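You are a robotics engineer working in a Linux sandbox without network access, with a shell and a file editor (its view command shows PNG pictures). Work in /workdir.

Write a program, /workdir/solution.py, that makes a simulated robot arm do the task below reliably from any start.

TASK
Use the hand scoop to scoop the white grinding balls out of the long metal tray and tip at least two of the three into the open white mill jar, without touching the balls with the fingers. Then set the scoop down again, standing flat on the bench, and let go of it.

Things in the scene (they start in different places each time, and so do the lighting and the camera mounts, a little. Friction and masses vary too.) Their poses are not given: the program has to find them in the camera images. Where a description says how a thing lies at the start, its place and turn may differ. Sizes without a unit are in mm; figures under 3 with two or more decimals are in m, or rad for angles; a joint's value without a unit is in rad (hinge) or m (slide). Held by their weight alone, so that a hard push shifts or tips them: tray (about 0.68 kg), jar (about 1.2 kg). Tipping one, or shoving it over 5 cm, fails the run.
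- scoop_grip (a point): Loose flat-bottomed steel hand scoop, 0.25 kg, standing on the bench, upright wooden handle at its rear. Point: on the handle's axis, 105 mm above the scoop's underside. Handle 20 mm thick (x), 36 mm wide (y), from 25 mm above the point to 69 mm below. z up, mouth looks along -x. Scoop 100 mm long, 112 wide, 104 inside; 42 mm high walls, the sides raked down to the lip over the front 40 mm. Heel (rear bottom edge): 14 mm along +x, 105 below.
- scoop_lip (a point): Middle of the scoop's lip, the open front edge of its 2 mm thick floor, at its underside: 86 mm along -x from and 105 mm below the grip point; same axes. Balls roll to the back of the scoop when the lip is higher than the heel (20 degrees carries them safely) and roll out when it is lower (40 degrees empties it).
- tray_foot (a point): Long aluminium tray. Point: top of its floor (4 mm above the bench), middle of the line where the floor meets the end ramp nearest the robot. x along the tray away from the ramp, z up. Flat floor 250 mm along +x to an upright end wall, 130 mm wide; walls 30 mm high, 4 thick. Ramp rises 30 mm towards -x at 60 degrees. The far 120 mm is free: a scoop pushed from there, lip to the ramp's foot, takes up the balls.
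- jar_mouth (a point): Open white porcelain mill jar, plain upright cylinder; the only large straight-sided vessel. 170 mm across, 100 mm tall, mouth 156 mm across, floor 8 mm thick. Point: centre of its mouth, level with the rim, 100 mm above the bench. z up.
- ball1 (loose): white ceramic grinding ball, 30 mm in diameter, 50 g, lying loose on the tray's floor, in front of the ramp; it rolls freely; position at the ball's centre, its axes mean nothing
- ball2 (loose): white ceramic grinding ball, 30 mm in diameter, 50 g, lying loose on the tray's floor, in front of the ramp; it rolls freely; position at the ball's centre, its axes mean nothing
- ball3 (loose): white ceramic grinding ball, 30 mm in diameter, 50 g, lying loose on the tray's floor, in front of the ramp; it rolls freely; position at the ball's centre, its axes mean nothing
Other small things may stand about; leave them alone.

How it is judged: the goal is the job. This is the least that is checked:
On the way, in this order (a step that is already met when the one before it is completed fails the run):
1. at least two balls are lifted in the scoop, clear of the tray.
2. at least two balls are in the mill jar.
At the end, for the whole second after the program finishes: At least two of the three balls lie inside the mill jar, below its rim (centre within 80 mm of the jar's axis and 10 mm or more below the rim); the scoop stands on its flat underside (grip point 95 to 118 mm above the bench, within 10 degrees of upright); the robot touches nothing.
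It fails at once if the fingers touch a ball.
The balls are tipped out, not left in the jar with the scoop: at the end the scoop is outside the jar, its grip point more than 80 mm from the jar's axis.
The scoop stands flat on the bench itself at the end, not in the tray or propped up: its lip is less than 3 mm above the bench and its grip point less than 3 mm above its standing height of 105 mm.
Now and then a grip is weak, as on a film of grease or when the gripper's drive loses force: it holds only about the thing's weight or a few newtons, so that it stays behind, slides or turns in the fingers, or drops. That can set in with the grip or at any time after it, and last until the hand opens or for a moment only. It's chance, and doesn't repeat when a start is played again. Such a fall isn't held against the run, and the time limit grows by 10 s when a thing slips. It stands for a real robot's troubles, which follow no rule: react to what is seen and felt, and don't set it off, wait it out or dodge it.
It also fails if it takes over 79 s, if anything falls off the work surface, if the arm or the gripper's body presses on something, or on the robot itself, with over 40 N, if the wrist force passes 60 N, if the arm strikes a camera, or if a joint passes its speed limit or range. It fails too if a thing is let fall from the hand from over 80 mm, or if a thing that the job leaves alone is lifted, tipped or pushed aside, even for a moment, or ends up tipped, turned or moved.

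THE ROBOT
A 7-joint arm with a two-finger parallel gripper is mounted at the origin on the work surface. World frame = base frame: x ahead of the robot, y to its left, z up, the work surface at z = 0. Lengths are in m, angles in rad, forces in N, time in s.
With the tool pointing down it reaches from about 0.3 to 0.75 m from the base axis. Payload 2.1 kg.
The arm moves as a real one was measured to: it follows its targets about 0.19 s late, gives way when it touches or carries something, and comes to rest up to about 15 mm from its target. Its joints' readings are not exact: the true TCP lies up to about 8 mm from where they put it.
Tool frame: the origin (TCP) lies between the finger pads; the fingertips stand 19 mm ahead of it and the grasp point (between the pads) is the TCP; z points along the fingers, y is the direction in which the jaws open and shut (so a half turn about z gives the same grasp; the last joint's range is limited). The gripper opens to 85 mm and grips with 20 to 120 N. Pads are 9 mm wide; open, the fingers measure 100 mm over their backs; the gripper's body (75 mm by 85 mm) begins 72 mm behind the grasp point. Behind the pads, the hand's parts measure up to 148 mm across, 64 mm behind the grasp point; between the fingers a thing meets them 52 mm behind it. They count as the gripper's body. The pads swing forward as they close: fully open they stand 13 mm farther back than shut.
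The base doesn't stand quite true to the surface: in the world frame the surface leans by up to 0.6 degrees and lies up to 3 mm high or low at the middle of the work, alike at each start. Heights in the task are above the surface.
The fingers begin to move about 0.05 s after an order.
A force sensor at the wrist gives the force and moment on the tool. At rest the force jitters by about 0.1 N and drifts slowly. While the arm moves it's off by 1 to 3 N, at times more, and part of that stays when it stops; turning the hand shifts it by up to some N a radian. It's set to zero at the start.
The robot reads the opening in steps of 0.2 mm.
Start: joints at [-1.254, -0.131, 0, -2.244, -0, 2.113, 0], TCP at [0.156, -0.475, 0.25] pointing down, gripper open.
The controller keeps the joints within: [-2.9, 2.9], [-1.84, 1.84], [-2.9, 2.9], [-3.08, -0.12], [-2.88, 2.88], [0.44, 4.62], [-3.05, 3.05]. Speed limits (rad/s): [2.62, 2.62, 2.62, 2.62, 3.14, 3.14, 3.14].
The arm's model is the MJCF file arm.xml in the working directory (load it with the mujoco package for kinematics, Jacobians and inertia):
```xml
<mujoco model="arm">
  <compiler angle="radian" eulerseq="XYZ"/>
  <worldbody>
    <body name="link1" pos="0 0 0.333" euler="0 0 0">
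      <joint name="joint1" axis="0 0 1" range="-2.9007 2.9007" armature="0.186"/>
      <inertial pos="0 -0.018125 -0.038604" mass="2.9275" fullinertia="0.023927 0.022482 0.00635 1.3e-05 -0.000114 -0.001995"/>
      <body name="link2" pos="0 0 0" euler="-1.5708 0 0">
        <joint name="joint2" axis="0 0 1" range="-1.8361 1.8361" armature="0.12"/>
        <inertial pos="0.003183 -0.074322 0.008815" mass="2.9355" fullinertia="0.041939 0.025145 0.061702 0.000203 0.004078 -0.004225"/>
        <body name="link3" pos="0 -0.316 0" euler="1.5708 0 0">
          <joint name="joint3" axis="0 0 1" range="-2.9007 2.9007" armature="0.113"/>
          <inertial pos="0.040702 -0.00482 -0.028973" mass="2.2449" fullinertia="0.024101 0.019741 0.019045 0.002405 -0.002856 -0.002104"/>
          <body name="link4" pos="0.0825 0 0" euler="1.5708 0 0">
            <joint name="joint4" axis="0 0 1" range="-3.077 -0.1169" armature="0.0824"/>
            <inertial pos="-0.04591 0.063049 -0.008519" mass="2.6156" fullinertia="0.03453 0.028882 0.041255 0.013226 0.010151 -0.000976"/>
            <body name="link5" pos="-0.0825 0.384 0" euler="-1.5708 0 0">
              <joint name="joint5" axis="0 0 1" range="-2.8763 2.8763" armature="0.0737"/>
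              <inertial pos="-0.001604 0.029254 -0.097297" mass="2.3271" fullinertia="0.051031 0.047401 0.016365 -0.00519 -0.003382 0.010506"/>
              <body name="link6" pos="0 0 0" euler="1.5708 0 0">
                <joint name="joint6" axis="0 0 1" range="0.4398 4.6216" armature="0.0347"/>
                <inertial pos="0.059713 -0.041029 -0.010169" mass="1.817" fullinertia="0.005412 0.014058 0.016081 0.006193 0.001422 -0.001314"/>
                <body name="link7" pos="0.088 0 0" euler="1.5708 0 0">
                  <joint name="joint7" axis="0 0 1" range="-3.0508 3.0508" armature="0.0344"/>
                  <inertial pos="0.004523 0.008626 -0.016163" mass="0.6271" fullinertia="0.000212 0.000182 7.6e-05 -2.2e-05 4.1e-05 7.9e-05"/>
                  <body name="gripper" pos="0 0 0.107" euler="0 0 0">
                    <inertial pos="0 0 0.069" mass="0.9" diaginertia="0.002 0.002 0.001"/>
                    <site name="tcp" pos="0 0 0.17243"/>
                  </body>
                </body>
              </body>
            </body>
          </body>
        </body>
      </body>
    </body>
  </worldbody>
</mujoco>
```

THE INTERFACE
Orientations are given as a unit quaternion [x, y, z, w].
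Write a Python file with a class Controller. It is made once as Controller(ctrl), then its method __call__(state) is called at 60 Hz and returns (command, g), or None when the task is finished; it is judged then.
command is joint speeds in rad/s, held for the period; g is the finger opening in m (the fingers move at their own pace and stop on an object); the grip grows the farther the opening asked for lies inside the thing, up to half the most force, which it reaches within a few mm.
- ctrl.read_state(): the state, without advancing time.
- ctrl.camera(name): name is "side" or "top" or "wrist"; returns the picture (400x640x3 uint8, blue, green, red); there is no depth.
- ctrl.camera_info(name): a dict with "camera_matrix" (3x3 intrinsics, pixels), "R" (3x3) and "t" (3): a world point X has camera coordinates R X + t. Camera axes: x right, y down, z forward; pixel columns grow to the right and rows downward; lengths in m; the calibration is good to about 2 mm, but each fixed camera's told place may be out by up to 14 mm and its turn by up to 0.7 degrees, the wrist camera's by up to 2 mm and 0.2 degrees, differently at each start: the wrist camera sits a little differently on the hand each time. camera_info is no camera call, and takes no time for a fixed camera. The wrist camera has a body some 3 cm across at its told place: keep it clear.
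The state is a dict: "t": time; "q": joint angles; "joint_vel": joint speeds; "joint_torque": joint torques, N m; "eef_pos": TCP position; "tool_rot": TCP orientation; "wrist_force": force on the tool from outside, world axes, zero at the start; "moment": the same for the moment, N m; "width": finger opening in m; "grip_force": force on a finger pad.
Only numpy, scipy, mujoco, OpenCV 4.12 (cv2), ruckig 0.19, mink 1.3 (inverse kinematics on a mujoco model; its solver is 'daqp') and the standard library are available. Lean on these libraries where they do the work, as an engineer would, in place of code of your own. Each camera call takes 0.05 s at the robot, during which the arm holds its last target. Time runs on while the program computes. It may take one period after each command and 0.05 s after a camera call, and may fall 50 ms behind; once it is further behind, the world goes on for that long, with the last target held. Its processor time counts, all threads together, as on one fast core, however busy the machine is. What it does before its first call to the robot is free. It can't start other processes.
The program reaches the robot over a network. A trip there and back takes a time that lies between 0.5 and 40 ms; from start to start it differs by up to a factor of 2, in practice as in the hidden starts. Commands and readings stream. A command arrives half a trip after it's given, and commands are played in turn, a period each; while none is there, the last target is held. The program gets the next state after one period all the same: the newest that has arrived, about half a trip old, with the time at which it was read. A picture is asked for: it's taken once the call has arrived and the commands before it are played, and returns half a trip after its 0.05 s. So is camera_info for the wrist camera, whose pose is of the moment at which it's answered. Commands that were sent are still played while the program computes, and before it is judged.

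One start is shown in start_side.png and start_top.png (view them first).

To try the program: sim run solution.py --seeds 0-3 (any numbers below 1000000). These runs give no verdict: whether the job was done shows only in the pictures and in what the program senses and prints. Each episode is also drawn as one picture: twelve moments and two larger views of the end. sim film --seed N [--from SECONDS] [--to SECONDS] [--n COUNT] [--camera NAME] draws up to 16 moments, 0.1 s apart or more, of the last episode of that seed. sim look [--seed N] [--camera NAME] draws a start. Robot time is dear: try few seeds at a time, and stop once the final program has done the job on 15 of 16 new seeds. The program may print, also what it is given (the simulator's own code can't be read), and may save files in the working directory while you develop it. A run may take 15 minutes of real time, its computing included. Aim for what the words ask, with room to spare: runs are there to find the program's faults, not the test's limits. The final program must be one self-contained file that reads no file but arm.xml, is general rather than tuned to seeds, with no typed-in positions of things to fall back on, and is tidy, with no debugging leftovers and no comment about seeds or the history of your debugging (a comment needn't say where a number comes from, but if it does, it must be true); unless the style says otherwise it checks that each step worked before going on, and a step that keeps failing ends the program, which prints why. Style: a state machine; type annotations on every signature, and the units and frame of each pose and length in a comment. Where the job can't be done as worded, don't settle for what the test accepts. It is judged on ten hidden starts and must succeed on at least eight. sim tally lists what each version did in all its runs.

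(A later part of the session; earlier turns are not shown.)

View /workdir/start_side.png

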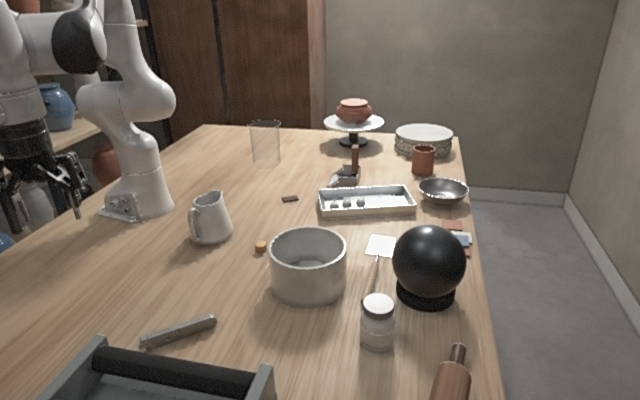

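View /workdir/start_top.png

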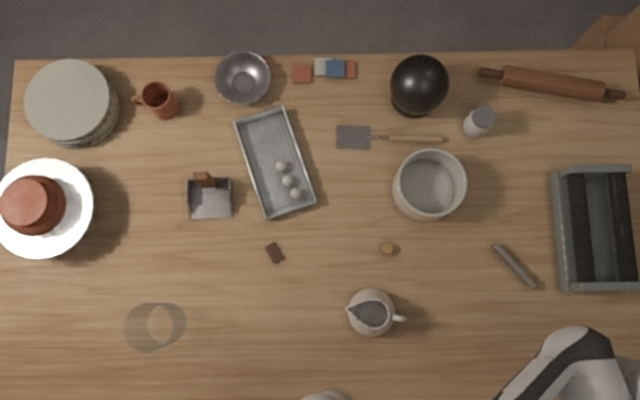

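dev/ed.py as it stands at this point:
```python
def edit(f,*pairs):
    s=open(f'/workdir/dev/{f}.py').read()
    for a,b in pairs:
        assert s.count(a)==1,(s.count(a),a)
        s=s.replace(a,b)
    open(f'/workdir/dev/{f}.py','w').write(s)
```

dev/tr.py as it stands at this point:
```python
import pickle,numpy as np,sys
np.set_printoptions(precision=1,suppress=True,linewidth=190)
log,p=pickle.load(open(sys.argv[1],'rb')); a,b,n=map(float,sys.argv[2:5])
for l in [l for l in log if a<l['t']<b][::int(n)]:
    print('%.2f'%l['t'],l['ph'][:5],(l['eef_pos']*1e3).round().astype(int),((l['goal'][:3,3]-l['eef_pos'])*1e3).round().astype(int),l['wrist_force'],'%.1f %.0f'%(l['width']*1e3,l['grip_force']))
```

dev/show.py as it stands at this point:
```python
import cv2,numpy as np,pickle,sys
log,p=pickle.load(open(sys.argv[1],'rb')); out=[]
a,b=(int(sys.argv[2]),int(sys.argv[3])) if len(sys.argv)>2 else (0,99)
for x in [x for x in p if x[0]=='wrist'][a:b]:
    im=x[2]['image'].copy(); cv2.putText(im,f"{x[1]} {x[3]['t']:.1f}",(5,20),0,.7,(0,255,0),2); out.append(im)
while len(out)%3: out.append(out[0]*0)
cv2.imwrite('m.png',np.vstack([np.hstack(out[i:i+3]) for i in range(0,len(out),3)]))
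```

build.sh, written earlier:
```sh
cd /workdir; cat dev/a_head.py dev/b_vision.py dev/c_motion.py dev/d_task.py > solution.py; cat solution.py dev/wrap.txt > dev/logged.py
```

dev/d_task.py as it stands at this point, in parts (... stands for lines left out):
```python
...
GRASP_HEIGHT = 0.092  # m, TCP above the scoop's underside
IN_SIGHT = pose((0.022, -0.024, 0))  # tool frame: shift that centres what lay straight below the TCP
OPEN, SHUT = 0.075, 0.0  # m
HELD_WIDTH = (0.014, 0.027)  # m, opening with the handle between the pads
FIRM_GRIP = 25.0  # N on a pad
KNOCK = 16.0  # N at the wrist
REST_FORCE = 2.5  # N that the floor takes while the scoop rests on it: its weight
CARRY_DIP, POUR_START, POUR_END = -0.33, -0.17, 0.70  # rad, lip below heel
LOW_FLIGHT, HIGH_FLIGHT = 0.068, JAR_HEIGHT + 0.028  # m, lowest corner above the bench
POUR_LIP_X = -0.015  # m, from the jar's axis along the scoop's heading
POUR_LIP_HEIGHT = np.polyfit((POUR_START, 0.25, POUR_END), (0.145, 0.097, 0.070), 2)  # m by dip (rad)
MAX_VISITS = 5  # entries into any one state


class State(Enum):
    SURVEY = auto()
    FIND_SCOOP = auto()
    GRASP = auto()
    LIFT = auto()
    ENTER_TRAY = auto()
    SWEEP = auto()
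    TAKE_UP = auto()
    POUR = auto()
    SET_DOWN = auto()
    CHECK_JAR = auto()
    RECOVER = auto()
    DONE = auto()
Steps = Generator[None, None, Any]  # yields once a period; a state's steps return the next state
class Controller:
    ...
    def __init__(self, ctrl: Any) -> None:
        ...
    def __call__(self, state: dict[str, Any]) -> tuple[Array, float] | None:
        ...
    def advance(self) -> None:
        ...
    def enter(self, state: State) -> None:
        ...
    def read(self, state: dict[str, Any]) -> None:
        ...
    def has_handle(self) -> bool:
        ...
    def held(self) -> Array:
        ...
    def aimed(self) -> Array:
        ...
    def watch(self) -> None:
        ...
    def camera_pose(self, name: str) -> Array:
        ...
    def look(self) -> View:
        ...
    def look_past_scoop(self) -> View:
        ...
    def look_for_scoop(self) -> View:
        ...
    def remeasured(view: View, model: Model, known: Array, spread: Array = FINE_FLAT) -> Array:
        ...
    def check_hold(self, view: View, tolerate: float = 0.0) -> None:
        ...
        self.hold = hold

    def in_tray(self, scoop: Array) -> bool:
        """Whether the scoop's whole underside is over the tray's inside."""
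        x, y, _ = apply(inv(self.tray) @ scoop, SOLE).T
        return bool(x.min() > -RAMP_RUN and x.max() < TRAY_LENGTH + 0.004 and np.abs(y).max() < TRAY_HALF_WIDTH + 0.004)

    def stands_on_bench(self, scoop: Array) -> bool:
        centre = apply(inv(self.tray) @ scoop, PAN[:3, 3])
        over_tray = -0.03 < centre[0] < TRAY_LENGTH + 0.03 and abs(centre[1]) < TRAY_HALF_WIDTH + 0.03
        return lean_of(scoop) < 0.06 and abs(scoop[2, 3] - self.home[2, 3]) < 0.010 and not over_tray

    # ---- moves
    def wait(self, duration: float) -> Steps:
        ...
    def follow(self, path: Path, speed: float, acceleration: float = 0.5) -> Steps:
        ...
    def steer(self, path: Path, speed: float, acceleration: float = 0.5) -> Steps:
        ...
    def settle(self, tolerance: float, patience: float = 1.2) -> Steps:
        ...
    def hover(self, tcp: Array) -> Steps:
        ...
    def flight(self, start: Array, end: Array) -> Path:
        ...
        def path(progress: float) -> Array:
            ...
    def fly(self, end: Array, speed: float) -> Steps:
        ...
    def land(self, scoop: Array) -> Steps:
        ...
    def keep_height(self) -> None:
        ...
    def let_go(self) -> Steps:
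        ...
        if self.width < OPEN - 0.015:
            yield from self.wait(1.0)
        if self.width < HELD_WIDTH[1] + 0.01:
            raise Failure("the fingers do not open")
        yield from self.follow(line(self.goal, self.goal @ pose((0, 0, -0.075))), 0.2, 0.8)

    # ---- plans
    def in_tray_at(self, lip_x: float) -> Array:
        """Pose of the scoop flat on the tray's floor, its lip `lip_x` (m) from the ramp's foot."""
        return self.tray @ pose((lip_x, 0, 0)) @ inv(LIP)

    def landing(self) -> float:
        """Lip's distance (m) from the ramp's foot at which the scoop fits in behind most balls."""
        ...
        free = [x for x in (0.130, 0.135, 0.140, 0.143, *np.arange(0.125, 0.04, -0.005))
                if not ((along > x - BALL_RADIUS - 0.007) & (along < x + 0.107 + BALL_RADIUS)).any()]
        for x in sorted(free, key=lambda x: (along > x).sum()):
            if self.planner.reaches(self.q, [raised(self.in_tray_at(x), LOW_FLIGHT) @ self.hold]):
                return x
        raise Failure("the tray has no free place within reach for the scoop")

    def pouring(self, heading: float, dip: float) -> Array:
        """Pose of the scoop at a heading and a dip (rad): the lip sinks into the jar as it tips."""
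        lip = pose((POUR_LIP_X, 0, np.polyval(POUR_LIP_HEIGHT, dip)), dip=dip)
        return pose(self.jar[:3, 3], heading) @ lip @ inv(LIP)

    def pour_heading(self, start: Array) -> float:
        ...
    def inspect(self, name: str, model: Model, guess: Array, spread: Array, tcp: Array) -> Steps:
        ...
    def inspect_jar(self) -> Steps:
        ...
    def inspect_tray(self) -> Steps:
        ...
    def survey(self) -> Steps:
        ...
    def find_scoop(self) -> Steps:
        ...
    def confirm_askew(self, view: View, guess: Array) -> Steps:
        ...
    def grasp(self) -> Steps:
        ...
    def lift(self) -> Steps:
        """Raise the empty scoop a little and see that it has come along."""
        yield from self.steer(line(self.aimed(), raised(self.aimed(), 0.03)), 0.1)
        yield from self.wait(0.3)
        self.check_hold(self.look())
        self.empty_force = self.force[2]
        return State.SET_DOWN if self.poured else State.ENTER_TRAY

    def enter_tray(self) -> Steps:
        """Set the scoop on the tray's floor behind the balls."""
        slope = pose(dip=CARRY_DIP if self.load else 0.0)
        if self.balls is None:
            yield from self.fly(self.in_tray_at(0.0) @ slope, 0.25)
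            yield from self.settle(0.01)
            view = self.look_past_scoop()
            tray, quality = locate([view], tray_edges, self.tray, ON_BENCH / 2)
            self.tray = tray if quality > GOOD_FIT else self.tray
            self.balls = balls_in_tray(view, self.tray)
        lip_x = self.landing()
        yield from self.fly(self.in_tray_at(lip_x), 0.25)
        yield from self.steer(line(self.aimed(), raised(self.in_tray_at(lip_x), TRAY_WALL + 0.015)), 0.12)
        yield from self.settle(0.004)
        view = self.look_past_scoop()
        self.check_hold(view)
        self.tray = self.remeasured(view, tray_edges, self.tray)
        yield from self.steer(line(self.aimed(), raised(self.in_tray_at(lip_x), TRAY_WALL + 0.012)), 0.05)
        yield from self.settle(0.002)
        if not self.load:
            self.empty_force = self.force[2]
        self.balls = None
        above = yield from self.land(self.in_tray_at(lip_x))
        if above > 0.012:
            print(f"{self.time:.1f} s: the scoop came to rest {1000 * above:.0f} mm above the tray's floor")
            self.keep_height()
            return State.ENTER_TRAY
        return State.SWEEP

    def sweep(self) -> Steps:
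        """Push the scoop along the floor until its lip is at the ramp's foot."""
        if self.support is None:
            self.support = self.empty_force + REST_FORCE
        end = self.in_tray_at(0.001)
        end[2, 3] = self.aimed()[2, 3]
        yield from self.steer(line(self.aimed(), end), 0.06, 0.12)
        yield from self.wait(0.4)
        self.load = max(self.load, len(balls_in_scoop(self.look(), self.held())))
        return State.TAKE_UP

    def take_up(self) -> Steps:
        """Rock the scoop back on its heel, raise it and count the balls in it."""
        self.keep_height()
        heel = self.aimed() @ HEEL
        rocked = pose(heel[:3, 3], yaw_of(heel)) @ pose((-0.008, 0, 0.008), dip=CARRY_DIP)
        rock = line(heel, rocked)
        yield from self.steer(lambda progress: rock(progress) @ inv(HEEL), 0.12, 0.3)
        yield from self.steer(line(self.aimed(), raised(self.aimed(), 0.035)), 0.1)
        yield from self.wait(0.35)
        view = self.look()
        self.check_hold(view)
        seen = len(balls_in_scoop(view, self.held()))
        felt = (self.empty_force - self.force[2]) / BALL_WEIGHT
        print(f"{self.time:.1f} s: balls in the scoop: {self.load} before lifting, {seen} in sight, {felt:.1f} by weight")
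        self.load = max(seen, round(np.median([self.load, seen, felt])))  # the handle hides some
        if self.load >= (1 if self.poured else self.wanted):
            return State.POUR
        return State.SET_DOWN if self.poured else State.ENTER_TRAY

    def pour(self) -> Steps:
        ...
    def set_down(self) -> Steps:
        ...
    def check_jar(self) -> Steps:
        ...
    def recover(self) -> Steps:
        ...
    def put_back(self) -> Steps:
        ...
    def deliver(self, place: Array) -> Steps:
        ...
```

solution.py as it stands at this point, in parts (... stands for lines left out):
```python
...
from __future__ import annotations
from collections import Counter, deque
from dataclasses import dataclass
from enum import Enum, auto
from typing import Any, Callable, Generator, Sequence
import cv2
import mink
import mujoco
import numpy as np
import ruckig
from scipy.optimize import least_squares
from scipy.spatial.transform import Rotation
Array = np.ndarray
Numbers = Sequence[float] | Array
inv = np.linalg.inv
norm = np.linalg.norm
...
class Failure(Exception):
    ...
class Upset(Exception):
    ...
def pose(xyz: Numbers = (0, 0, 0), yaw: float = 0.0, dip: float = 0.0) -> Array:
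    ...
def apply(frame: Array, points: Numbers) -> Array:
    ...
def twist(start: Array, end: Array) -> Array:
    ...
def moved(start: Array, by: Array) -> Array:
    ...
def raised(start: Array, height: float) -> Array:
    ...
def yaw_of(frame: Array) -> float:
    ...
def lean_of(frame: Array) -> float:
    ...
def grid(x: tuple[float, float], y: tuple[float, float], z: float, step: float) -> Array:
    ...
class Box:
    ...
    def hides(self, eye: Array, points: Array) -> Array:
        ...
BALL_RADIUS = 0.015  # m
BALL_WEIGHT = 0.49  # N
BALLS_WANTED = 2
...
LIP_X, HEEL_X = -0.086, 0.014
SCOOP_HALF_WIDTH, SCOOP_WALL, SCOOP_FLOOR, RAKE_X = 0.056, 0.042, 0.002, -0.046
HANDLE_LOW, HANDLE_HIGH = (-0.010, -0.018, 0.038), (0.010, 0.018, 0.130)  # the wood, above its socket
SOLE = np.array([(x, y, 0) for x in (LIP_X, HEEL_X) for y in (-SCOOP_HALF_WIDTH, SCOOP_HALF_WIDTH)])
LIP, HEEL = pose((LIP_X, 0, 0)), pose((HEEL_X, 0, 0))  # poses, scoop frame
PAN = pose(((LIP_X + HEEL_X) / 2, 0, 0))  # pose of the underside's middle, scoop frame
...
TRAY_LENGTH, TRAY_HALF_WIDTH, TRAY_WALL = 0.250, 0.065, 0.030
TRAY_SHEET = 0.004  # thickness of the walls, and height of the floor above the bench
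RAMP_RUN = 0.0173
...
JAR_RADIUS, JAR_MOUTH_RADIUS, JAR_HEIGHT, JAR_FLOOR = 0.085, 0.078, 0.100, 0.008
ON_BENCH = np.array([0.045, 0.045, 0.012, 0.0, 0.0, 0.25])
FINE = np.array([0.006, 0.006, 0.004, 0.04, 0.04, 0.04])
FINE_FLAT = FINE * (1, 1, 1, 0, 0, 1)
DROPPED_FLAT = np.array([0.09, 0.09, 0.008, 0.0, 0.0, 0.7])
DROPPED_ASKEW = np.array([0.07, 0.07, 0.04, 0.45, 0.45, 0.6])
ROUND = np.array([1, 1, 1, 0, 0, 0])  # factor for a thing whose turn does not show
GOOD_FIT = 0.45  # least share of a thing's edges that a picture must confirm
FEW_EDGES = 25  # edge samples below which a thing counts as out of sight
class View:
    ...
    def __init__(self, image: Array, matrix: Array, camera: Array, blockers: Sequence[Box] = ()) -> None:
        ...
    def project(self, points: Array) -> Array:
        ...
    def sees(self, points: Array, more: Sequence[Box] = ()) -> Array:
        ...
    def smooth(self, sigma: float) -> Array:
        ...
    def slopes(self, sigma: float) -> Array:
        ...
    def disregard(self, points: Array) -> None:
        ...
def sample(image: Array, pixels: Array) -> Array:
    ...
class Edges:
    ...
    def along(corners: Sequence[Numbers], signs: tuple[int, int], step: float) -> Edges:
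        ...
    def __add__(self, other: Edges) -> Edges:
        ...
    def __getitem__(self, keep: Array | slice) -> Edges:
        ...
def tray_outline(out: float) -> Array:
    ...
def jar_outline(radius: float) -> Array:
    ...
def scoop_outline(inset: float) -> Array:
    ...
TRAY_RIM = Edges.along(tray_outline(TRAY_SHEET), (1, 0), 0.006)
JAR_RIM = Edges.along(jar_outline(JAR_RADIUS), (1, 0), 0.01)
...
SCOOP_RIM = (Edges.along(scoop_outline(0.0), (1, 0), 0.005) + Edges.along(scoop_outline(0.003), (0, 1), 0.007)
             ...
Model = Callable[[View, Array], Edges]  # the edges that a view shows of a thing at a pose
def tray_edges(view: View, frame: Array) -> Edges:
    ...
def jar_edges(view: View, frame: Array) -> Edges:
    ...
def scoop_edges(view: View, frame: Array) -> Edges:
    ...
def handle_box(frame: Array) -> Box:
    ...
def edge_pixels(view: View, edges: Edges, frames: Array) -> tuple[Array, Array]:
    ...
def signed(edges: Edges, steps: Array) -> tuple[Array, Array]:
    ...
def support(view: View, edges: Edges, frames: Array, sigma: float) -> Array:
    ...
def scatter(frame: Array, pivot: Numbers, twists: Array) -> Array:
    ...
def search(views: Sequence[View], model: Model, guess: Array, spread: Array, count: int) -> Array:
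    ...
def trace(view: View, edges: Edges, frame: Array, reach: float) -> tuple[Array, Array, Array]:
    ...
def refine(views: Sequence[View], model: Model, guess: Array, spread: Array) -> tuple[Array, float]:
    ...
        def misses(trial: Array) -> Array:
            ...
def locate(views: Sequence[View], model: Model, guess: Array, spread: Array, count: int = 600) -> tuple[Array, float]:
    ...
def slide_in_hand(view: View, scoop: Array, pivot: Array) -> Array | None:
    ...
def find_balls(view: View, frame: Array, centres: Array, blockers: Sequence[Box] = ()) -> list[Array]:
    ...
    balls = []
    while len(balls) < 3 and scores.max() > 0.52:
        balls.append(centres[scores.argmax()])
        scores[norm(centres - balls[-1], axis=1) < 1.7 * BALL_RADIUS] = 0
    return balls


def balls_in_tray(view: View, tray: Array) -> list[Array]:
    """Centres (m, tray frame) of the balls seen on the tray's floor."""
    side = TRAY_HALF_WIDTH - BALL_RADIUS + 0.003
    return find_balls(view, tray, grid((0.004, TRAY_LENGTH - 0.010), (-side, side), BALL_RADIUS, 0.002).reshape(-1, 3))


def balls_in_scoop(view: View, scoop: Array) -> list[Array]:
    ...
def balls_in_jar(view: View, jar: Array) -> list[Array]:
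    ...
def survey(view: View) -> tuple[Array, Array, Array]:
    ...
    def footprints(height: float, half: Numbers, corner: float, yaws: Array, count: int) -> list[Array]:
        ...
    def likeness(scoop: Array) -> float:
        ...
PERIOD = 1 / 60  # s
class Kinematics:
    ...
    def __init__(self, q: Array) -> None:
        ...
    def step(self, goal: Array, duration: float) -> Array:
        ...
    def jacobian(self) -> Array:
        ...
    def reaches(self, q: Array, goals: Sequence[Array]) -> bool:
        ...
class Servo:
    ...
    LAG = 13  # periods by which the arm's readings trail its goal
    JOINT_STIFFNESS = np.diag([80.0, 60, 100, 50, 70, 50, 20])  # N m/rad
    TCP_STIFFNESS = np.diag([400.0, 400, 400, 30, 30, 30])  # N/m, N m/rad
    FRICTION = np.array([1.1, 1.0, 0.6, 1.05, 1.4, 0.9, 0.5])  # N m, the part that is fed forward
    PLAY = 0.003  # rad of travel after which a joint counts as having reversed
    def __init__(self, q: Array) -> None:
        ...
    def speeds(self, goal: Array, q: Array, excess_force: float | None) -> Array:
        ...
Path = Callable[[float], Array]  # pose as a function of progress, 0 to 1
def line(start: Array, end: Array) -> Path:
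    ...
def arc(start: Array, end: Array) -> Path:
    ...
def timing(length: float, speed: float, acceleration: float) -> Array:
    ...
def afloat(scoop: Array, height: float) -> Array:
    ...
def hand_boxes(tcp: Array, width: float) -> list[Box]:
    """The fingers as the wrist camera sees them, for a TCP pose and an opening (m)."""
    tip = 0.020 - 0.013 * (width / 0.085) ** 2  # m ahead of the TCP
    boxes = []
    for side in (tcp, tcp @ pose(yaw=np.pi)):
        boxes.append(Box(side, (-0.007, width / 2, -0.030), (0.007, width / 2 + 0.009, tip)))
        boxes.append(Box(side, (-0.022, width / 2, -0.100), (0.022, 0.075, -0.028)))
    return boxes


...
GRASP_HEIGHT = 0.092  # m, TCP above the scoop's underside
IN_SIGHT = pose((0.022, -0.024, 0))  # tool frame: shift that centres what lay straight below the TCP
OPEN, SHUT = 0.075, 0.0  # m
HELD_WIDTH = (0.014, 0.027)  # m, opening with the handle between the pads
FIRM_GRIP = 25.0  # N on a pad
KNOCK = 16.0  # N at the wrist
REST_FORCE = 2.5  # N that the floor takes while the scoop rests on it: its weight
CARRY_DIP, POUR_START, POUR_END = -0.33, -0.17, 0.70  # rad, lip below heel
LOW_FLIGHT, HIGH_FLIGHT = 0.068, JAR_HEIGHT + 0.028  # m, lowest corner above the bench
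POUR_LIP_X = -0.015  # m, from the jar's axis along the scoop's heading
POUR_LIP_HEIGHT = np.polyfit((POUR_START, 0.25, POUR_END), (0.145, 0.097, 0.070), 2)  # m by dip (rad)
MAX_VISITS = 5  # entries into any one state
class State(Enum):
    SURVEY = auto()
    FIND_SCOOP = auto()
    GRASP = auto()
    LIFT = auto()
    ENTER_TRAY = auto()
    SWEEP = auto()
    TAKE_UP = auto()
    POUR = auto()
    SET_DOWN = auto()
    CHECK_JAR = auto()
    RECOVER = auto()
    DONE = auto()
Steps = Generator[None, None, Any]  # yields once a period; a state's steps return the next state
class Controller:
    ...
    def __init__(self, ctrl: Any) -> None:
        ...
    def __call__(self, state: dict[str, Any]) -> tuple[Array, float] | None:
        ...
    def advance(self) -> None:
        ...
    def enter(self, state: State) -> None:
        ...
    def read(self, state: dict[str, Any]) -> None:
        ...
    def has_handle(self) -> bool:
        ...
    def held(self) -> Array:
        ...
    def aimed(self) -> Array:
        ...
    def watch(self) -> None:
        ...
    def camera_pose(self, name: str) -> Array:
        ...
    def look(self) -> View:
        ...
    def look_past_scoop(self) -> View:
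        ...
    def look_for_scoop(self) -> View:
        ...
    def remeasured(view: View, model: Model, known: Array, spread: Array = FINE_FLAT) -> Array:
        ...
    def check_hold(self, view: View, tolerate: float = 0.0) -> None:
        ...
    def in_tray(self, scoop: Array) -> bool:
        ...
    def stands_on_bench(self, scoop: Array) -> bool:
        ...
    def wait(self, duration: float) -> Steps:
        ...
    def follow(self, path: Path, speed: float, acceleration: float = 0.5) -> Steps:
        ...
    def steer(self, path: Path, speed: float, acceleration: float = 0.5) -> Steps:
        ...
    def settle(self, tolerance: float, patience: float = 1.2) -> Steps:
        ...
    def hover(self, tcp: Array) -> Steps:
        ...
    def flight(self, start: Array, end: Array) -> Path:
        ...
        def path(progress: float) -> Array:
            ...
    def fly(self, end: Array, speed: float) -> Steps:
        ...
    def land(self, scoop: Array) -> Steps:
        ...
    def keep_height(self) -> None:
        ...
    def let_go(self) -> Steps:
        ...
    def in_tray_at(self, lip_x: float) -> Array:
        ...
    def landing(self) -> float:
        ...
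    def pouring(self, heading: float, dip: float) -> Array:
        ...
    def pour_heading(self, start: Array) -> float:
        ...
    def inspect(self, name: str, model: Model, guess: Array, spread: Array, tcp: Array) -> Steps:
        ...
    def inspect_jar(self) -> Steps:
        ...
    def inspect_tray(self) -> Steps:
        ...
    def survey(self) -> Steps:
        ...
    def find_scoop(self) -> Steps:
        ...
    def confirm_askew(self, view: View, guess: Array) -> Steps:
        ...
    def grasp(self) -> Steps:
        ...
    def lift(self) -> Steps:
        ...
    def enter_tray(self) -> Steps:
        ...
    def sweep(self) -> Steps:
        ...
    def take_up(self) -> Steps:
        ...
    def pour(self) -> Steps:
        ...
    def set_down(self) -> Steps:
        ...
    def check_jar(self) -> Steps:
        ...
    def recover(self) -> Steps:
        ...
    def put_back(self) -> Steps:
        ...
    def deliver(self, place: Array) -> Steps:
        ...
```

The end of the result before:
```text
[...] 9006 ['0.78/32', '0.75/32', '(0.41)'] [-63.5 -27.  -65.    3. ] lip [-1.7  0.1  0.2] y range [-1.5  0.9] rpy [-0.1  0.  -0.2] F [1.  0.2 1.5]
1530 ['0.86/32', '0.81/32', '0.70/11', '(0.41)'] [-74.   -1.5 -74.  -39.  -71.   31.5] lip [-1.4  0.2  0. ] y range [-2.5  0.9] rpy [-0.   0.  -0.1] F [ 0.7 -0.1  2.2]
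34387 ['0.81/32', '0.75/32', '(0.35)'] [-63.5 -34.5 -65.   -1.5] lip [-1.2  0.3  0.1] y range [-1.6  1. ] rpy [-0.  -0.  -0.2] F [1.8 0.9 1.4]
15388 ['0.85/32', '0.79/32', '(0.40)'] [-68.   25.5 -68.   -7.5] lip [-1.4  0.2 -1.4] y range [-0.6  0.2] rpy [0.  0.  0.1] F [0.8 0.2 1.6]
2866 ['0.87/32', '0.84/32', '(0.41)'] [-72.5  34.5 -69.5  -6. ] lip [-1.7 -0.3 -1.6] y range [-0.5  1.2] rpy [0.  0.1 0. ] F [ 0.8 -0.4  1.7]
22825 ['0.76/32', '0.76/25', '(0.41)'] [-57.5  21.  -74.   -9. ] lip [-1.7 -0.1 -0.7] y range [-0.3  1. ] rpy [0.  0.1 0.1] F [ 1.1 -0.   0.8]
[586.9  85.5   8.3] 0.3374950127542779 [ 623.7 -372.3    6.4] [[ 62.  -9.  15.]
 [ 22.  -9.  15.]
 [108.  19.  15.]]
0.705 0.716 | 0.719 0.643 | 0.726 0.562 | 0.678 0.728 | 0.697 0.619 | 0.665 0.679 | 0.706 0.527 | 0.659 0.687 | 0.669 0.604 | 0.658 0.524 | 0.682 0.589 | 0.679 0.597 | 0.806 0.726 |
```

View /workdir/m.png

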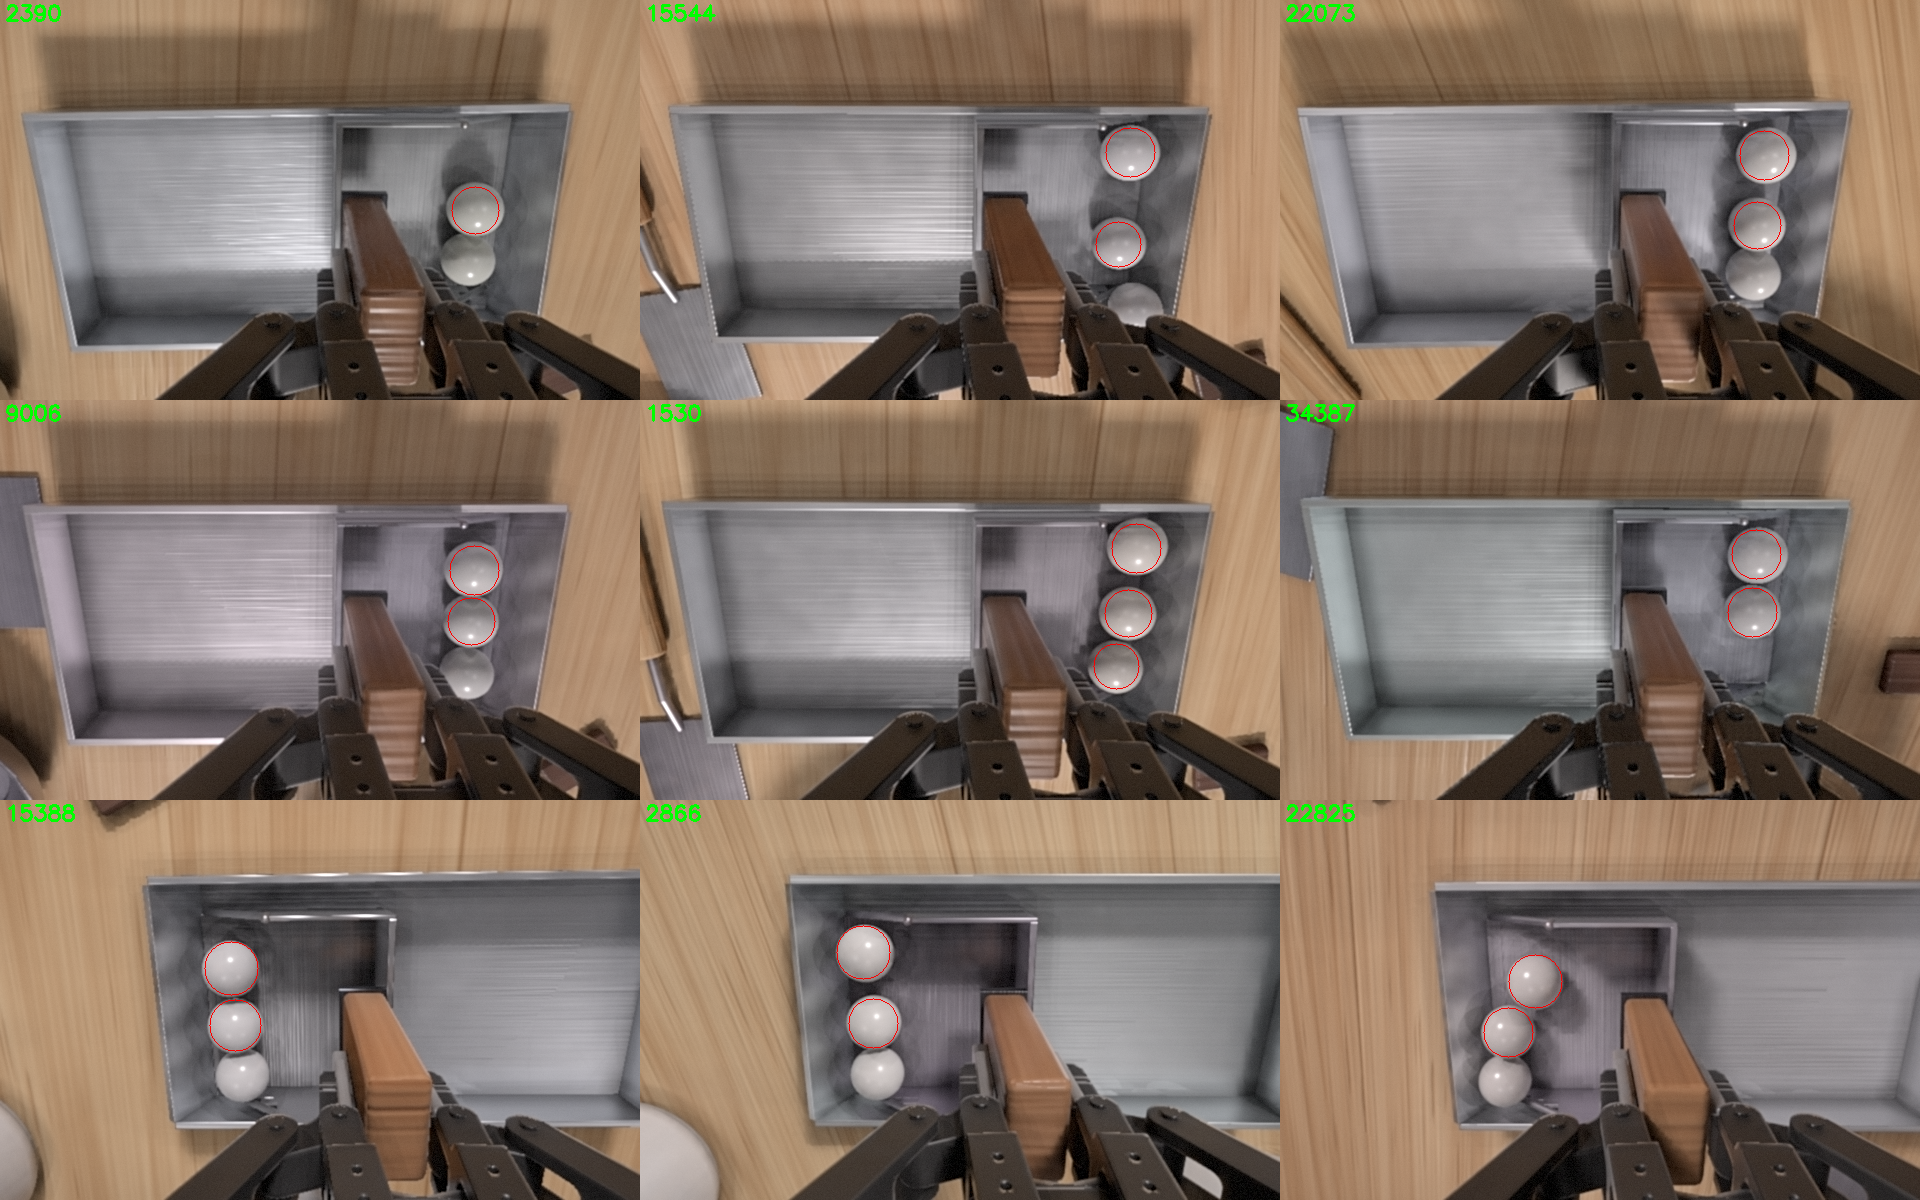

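```bash
cd /workdir/dev; python3 - <<'E'
from ed import edit
edit('c_motion',("""(-0.007, width / 2, -0.030), (0.007, width / 2 + 0.009, tip)""","""(-0.007, width / 2, -0.060), (0.007, width / 2 + 0.011, tip)"""),
("(-0.022, width / 2, -0.100), (0.022, 0.075, -0.028)","(-0.021, width / 2, -0.100), (0.021, 0.075, tip - 0.070)"))
edit('b_vision',("def balls_in_tray(view: View, tray: Array)","def balls_in_tray(view: View, tray: Array, up_to: float = TRAY_LENGTH - 0.010)"),
("on the tray's floor.\"\"\"","on the tray's floor, up to x = `up_to` (m).\"\"\""),("grid((0.004, TRAY_LENGTH - 0.010),","grid((0.004, up_to),"))
s=open('d_task.py').read()
a=s.index("    def in_tray_at(");b=s.index("    def pouring(")
s=s[:a]+'''    def in_tray_at(self, lip_x: float, dip: float = 0.0, aside: float = 0.0) -> Array:
        """Pose of the scoop at a dip (rad), its lip on the tray's floor at (lip_x, aside) (m, tray frame)."""
        return self.tray @ pose((lip_x, aside, 0), dip=dip) @ inv(LIP)

    def landing(self) -> tuple[float, float]:
        """Lip's x (m, tray frame) at which the scoop fits in behind most balls, and a dip (rad).

        Lowering the lip leans the hand towards the robot, which brings a far tray within reach.
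        """
        along = np.array([ball[0] for ball in self.balls])
        free = [x for x in (0.130, 0.135, 0.140, 0.143, *np.arange(0.125, 0.04, -0.005))
                if not ((along > x - BALL_RADIUS - 0.007) & (along < x + 0.107 + BALL_RADIUS)).any()]
        for x in sorted(free, key=lambda x: (along > x).sum()):
            for dip in (0.0, 0.1, 0.2, 0.3):
                if self.planner.reaches(self.q, [raised(self.in_tray_at(x, dip), HIGH_FLIGHT) @ self.hold]):
                    return x, dip
        raise Failure("the tray has no free place within reach for the scoop")

'''+s[b:]
a=s.index("    def sweep(");b=s.index("    def take_up(")
s=s[:a]+'''    def push_to(self, lip_x: float, aside: float, speed: float) -> Steps:
        """Slide the lip over the floor to (lip_x, aside) (m, tray frame), levelling the scoop."""
        start, end = self.aimed() @ LIP, self.in_tray_at(lip_x, aside=aside) @ LIP
        end[2, 3] = start[2, 3]
        path = line(start, end)
        yield from self.steer(lambda progress: path(progress) @ inv(LIP), speed, 0.15)

    def sweep(self) -> Steps:
        """Push the scoop along the floor until its lip is at the ramp's foot."""
        if self.support is None:
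            self.support = self.empty_force + REST_FORCE
        aside = 0.0  # m, tray frame
        if apply(inv(self.tray) @ self.aimed(), LIP[:3, 3])[0] > GATHER_X:
            yield from self.push_to(GATHER_X, 0.0, 0.06)
            yield from self.wait(0.4)
            # A ball against the tray's wall would ride up the scoop's raked side: move over to it.
            across = [ball[1] for ball in balls_in_tray(self.look(), self.tray, 0.07)] + [0.0]
            aside = np.clip(max(max(across) - 0.036, 0) + min(min(across) + 0.036, 0), -0.006, 0.006)
            if aside:
                yield from self.push_to(GATHER_X, aside, 0.03)
        yield from self.push_to(0.002, aside, 0.03)
        yield from self.wait(0.35)
        self.load = max(self.load, len(balls_in_scoop(self.look(), self.held())))
        return State.TAKE_UP

'''+s[b:]
open('d_task.py','w').write(s)
edit('d_task',("lip_x = self.landing()","lip_x, dip = self.landing()"),
("self.fly(self.in_tray_at(lip_x), 0.25)\n        yield from self.steer(line(self.aimed(), raised(self.in_tray_at(lip_x), TRAY_WALL + 0.015)), 0.12)\n        yield from self.settle(0.004)",
 "self.fly(self.in_tray_at(lip_x, dip), 0.25)\n        yield from self.settle(0.008)"),
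("raised(self.in_tray_at(lip_x), TRAY_WALL + 0.012)), 0.05)\n        yield from self.settle(0.002)","raised(self.in_tray_at(lip_x, dip), TRAY_WALL + 0.012)), 0.1)\n        yield from self.settle(0.003)"),
("self.land(self.in_tray_at(lip_x))","self.land(self.in_tray_at(lip_x, dip))"),
("POUR_LIP_X =","GATHER_X = 0.026  # m, tray frame: with the lip here the balls lie in a row before it\nPOUR_LIP_X ="),
("""        self.load = max(seen, round(np.median([self.load, seen, felt])))  # the handle hides some
        if self.load >= (1 if self.poured else self.wanted):
""","""        # The handle hides balls, and the weight may be a ball out either way.
        self.load = int(min(max(seen, felt + 0.2, min(self.load, felt + 1.2)), 3))
        if self.load >= self.wanted or (self.poured and seen):
"""),
("        return State.SET_DOWN if self.poured else State.ENTER_TRAY\n\n    def pour","        if self.poured:\n            self.load = 0\n            return State.SET_DOWN\n        return State.ENTER_TRAY\n\n    def pour"),
("pose((-0.008, 0, 0.008), dip=CARRY_DIP)","pose((-0.008, -0.5 * self.off_centre(heel), 0.008), dip=CARRY_DIP)"),
("    def stands_on_bench(","""    def off_centre(self, frame: Array) -> float:
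        \"\"\"Sideways distance (m) of a pose from the tray's centre line; zero outside the tray.\"\"\"
        y = (inv(self.tray) @ frame)[1, 3]
        return y if abs(y) < 0.010 else 0.0

    def stands_on_bench("""),
)
# keep take-up simple: no sideways recentring
edit('d_task',("-0.5 * self.off_centre(heel)","0"),("""    def off_centre(self, frame: Array) -> float:
        \"\"\"Sideways distance (m) of a pose from the tray's centre line; zero outside the tray.\"\"\"
        y = (inv(self.tray) @ frame)[1, 3]
        return y if abs(y) < 0.010 else 0.0

""",""))
s=open('wrap.txt').read()+"_spy('balls_in_tray',lambda a,r:'B'+','.join('%d:%d'%tuple(b[:2]*1e3) for b in r))\n"
open('wrap.txt','w').write(s)
E
sh build.sh; cd ..; sim run dev/logged.py --seeds 7,11,41,12,13,14 | grep -v picture
```

```text
seed 7: ran (12.37 s, 1.02 s of it while the program computed)
  peaks (forces smoothed over 0.04 s; joint_speed as a share of its limit): {'wrist_N': 3.22, 'joint_speed': 0.36}
  printed:
    log 2390
    11.1 s: no firm grip on the handle in GRASP
    Traceback (most recent call last):
      File "/workdir/dev/logged.py", line 1181, in __call__
        try: r=super().__call__(st)
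               ~~~~~~~~~~~~~~~~^^^^
      File "/workdir/dev/logged.py", line 666, in __call__
        self.advance()
        ~~~~~~~~~~~~^^
      File "/workdir/dev/logged.py", line 680, in advance
        next(self.steps)
        ~~~~^^^^^^^^^^^^
      File "/workdir/dev/logged.py", line 1134, in recover
        if not self.stands_on_bench(self.scoop):
               ~~~~~~~~~~~~~~~~~~~~^^^^^^^^^^^^
      File "/workdir/dev/logged.py", line 781, in stands_on_bench
        return lean_of(scoop) < 0.06 and abs(scoop[2, 3] - self.home[2, 3]) < 0.010 and not over_tray
                                                           ~~~~~~~~~^^^^^^
    TypeError: 'NoneType' object is not subscriptable
    
    SURVEY 0.0 FIND_SCOOP 5.5 GRASP 7.8 RECOVER 11.1
       rj1.00 rt0.82 B22:21,104:-12,66:17 rs0.71
seed 11: ran (51.31 s, 2.42 s of it while the program computed)
  peaks (forces smoothed over 0.04 s; joint_speed as a share of its limit): {'wrist_N': 5.09, 'joint_speed': 0.5}
  printed:
    log 15544
    28.2 s: balls in the scoop: 3 before lifting, 1 in sight, 3.1 by weight
    49.6 s: 3 balls in the jar
    SURVEY 0.0 FIND_SCOOP 5.8 GRASP 8.0 LIFT 11.6 ENTER_TRAY 12.8 SWEEP 20.1 TAKE_UP 25.3 POUR 28.2 SET_DOWN 36.5 CHECK_JAR 46.2 DONE 49.6
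       rj0.99 rt0.72 B57:27,18:25,102:1 rs0.69 rs0.68 rt0.97 B10:-30,8:15,10:53 rs0.72 rj0.99
seed 41: ran (49.71 s, 2.36 s of it while the program computed)
  peaks (forces smoothed over 0.04 s; joint_speed as a share of its limit): {'wrist_N': 4.9, 'joint_speed': 0.48}
  printed:
    log 4974
    25.9 s: balls in the scoop: 3 before lifting, 2 in sight, 2.4 by weight
    48.1 s: 3 balls in the jar
    SURVEY 0.0 FIND_SCOOP 5.0 GRASP 7.0 LIFT 10.5 ENTER_TRAY 11.7 SWEEP 18.0 TAKE_UP 23.1 POUR 25.9 SET_DOWN 35.2 CHECK_JAR 44.6 DONE 48.1
       rj1.00 rt0.67 B62:-8,22:-8,108:19 rs0.83 rs0.66 rt1.00 B12:47,10:9,12:-43 rs0.80 rj1.00
seed 12: ran (55.93 s, 3.0 s of it while the program computed)
  peaks (forces smoothed over 0.04 s; joint_speed as a share of its limit): {'wrist_N': 5.14, 'joint_speed': 0.43}
  printed:
    log 1529
    15.1 s: the scoop has slid 33 mm in the fingers in ENTER_TRAY
    33.0 s: balls in the scoop: 3 before lifting, 2 in sight, 3.3 by weight
    54.3 s: 3 balls in the jar
    SURVEY 0.0 FIND_SCOOP 4.4 GRASP 6.8 LIFT 10.0 ENTER_TRAY 11.1 RECOVER 15.1 FIND_SCOOP 19.7 GRASP 21.1 SWEEP 25.1 TAKE_UP 30.1 POUR 33.0 SET_DOWN 41.2 CHECK_JAR 50.8 DONE 54.3
       rj1.00 rt0.84 B100:3,60:23,22:-14 rs0.72 rs0.49 rt0.79 rj0.00 rs0.59 rs0.68 rs0.60 rs0.52 B10:47,10:-45,10:5 rs0.76 rj1.00
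seed 13: ran (54.43 s, 3.1 s of it while the program computed)
  peaks (forces smoothed over 0.04 s; joint_speed as a share of its limit): {'wrist_N': 5.01, 'joint_speed': 0.49}
  printed:
    log 16342
    13.9 s: the scoop has slid 38 mm in the fingers in ENTER_TRAY
    32.0 s: balls in the scoop: 2 before lifting, 2 in sight, 2.7 by weight
    52.8 s: 3 balls in the jar
    SURVEY 0.0 FIND_SCOOP 4.3 GRASP 6.3 LIFT 9.5 ENTER_TRAY 10.7 RECOVER 13.9 FIND_SCOOP 19.0 GRASP 20.1 SWEEP 23.8 TAKE_UP 29.2 POUR 32.0 SET_DOWN 40.2 CHECK_JAR 49.6 DONE 52.8
       rj1.00 rt0.70 B102:17,18:25,57:23 rs0.72 rs0.60 rt0.88 rj0.00 rs0.66 rs0.66 rs0.62 rs0.44 B12:53,10:-40,6:13 rs0.65 rj1.00
seed 14: ran (48.33 s, 2.39 s of it while the program computed)
  peaks (forces smoothed over 0.04 s; joint_speed as a share of its limit): {'wrist_N': 5.08, 'joint_speed': 0.41}
  printed:
    log 12254
    27.1 s: balls in the scoop: 3 before lifting, 0 in sight, 4.1 by weight
    46.7 s: 3 balls in the jar
    SURVEY 0.0 FIND_SCOOP 5.1 GRASP 6.9 LIFT 11.0 ENTER_TRAY 12.2 SWEEP 19.2 TAKE_UP 24.2 POUR 27.1 SET_DOWN 35.2 CHECK_JAR 43.9 DONE 46.7
       rj1.00 rt0.82 B110:-22,62:0,22:3 rs0.77 rs0.55 rt0.93 B10:43,8:-10,8:-43 rs0.70 rj1.00
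6 run
```

```bash
cd /workdir; python3 dev/tr.py data/r_2390.pk 10.1 11.3 5; python3 dev/tr.py data/r_1529.pk 13 20 20; python3 dev/show.py data/r_1529.pk 3 9; mv m.png m1.png; python3 dev/show.py data/r_16342.pk 3 9; python3 -c "
import cv2,numpy as np
cv2.imwrite('m.png',np.vstack([cv2.imread('m1.png'),cv2.imread('m.png')]))"
```

View /workdir/m.png

```text
10.12 GRASP [ 576 -334   94] [0 0 1] [-1.3 -0.6 -0.8] 75.0 0
10.20 GRASP [ 577 -334   94] [-1  0  2] [-1.8 -0.6 -0.2] 75.0 0
10.28 GRASP [ 577 -334   94] [-1  0  1] [-1.4 -0.3 -0. ] 75.0 0
10.37 GRASP [ 578 -334   94] [-2  0  1] [-1.6 -0.6  0.1] 74.5 0
10.45 GRASP [ 578 -334   94] [-2  0  1] [-1.4 -0.6  0. ] 62.8 0
10.53 GRASP [ 578 -334   94] [-2  0  1] [-1.6 -0.5  0.1] 50.3 0
10.62 GRASP [ 578 -334   95] [-2  0  1] [-1.4 -0.3  0.4] 37.9 0
10.70 GRASP [ 578 -334   96] [-2  1  0] [-1.8 -0.3 -0.1] 25.4 0
10.78 GRASP [ 578 -335   96] [-2  1  0] [-1.9 -0.5  1.6] 18.7 59
10.87 GRASP [ 578 -335   96] [-2  1  0] [-1.4 -0.6 -0.4] 18.7 59
10.95 GRASP [ 578 -335   96] [-2  1  0] [-1.   0.1  2.4] 18.7 60
11.03 GRASP [ 578 -335   96] [-2  1  0] [-1.2 -1.  -0.1] 19.5 19
13.01 ENTER [580 272 163] [ 16 -49   4] [ 0.4  0.8 -2.7] 18.7 58
13.34 ENTER [607 191 166] [ 17 -46   1] [ 1.2  1.1 -3.4] 18.7 58
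13.68 ENTER [631 115 168] [ 22 -47  -1] [-1.6 -0.7 -2.7] 18.7 58
14.01 ENTER [658  35 168] [ 23 -46  -2] [ 0.7  0.5 -2.6] 18.7 59
14.34 ENTER [685 -40 169] [ 21 -40   5] [-0.4 -0.8 -3. ] 18.7 59
14.68 ENTER [707 -98 178] [ 9 -7  4] [-0.3 -0.  -2.9] 18.7 59
15.01 ENTER [ 715 -105  183] [ 0  0 -1] [-0.3  0.1 -3.1] 18.7 58
15.46 RECOV [ 716 -104  182] [-1 -2  0] [-0.1  0.3 -2.8] 18.7 58
15.79 RECOV [ 716 -104  182] [-1 -2 -9] [-0.2  0.4 -2.5] 18.7 58
16.12 RECOV [ 715 -104  167] [  0  -2 -14] [-0.2 -0.3 -2.4] 18.7 58
16.46 RECOV [ 716 -104  144] [  0  -1 -11] [ 0.   0.5 -3.3] 18.7 58
16.79 RECOV [ 715 -105  126] [  0  -1 -10] [-0.5 -0.3 -2.5] 18.7 58
17.12 RECOV [ 715 -105  112] [ 0  0 -3] [-0.4  0.3 -3.1] 18.7 58
17.46 RECOV [ 716 -105  107] [ 0  0 -5] [-0.7  0.3 -2.5] 18.7 58
17.79 RECOV [ 715 -105  100] [ 0  0 -4] [-0.9  0.1 -2.7] 18.7 58
18.12 RECOV [ 716 -105   97] [0 0 0] [-0.3  0.  -2. ] 18.7 59
18.46 RECOV [ 716 -105   98] [-1  0 -1] [-0.4  0.2  0. ] 37.1 0
18.79 RECOV [ 717 -105  100] [-2  0 -3] [-0.1  0.2 -0.1] 75.0 0
19.12 RECOV [ 717 -105  100] [-2  0 15] [-0.3  0.2  0.1] 75.0 0
19.46 RECOV [ 719 -105  130] [-4 -1 34] [0.1 0.8 0.3] 75.0 0
19.79 FIND_ [ 717 -105  177] [-2  0 -5] [-0.3 -0.5  1.2] 75.0 0
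```

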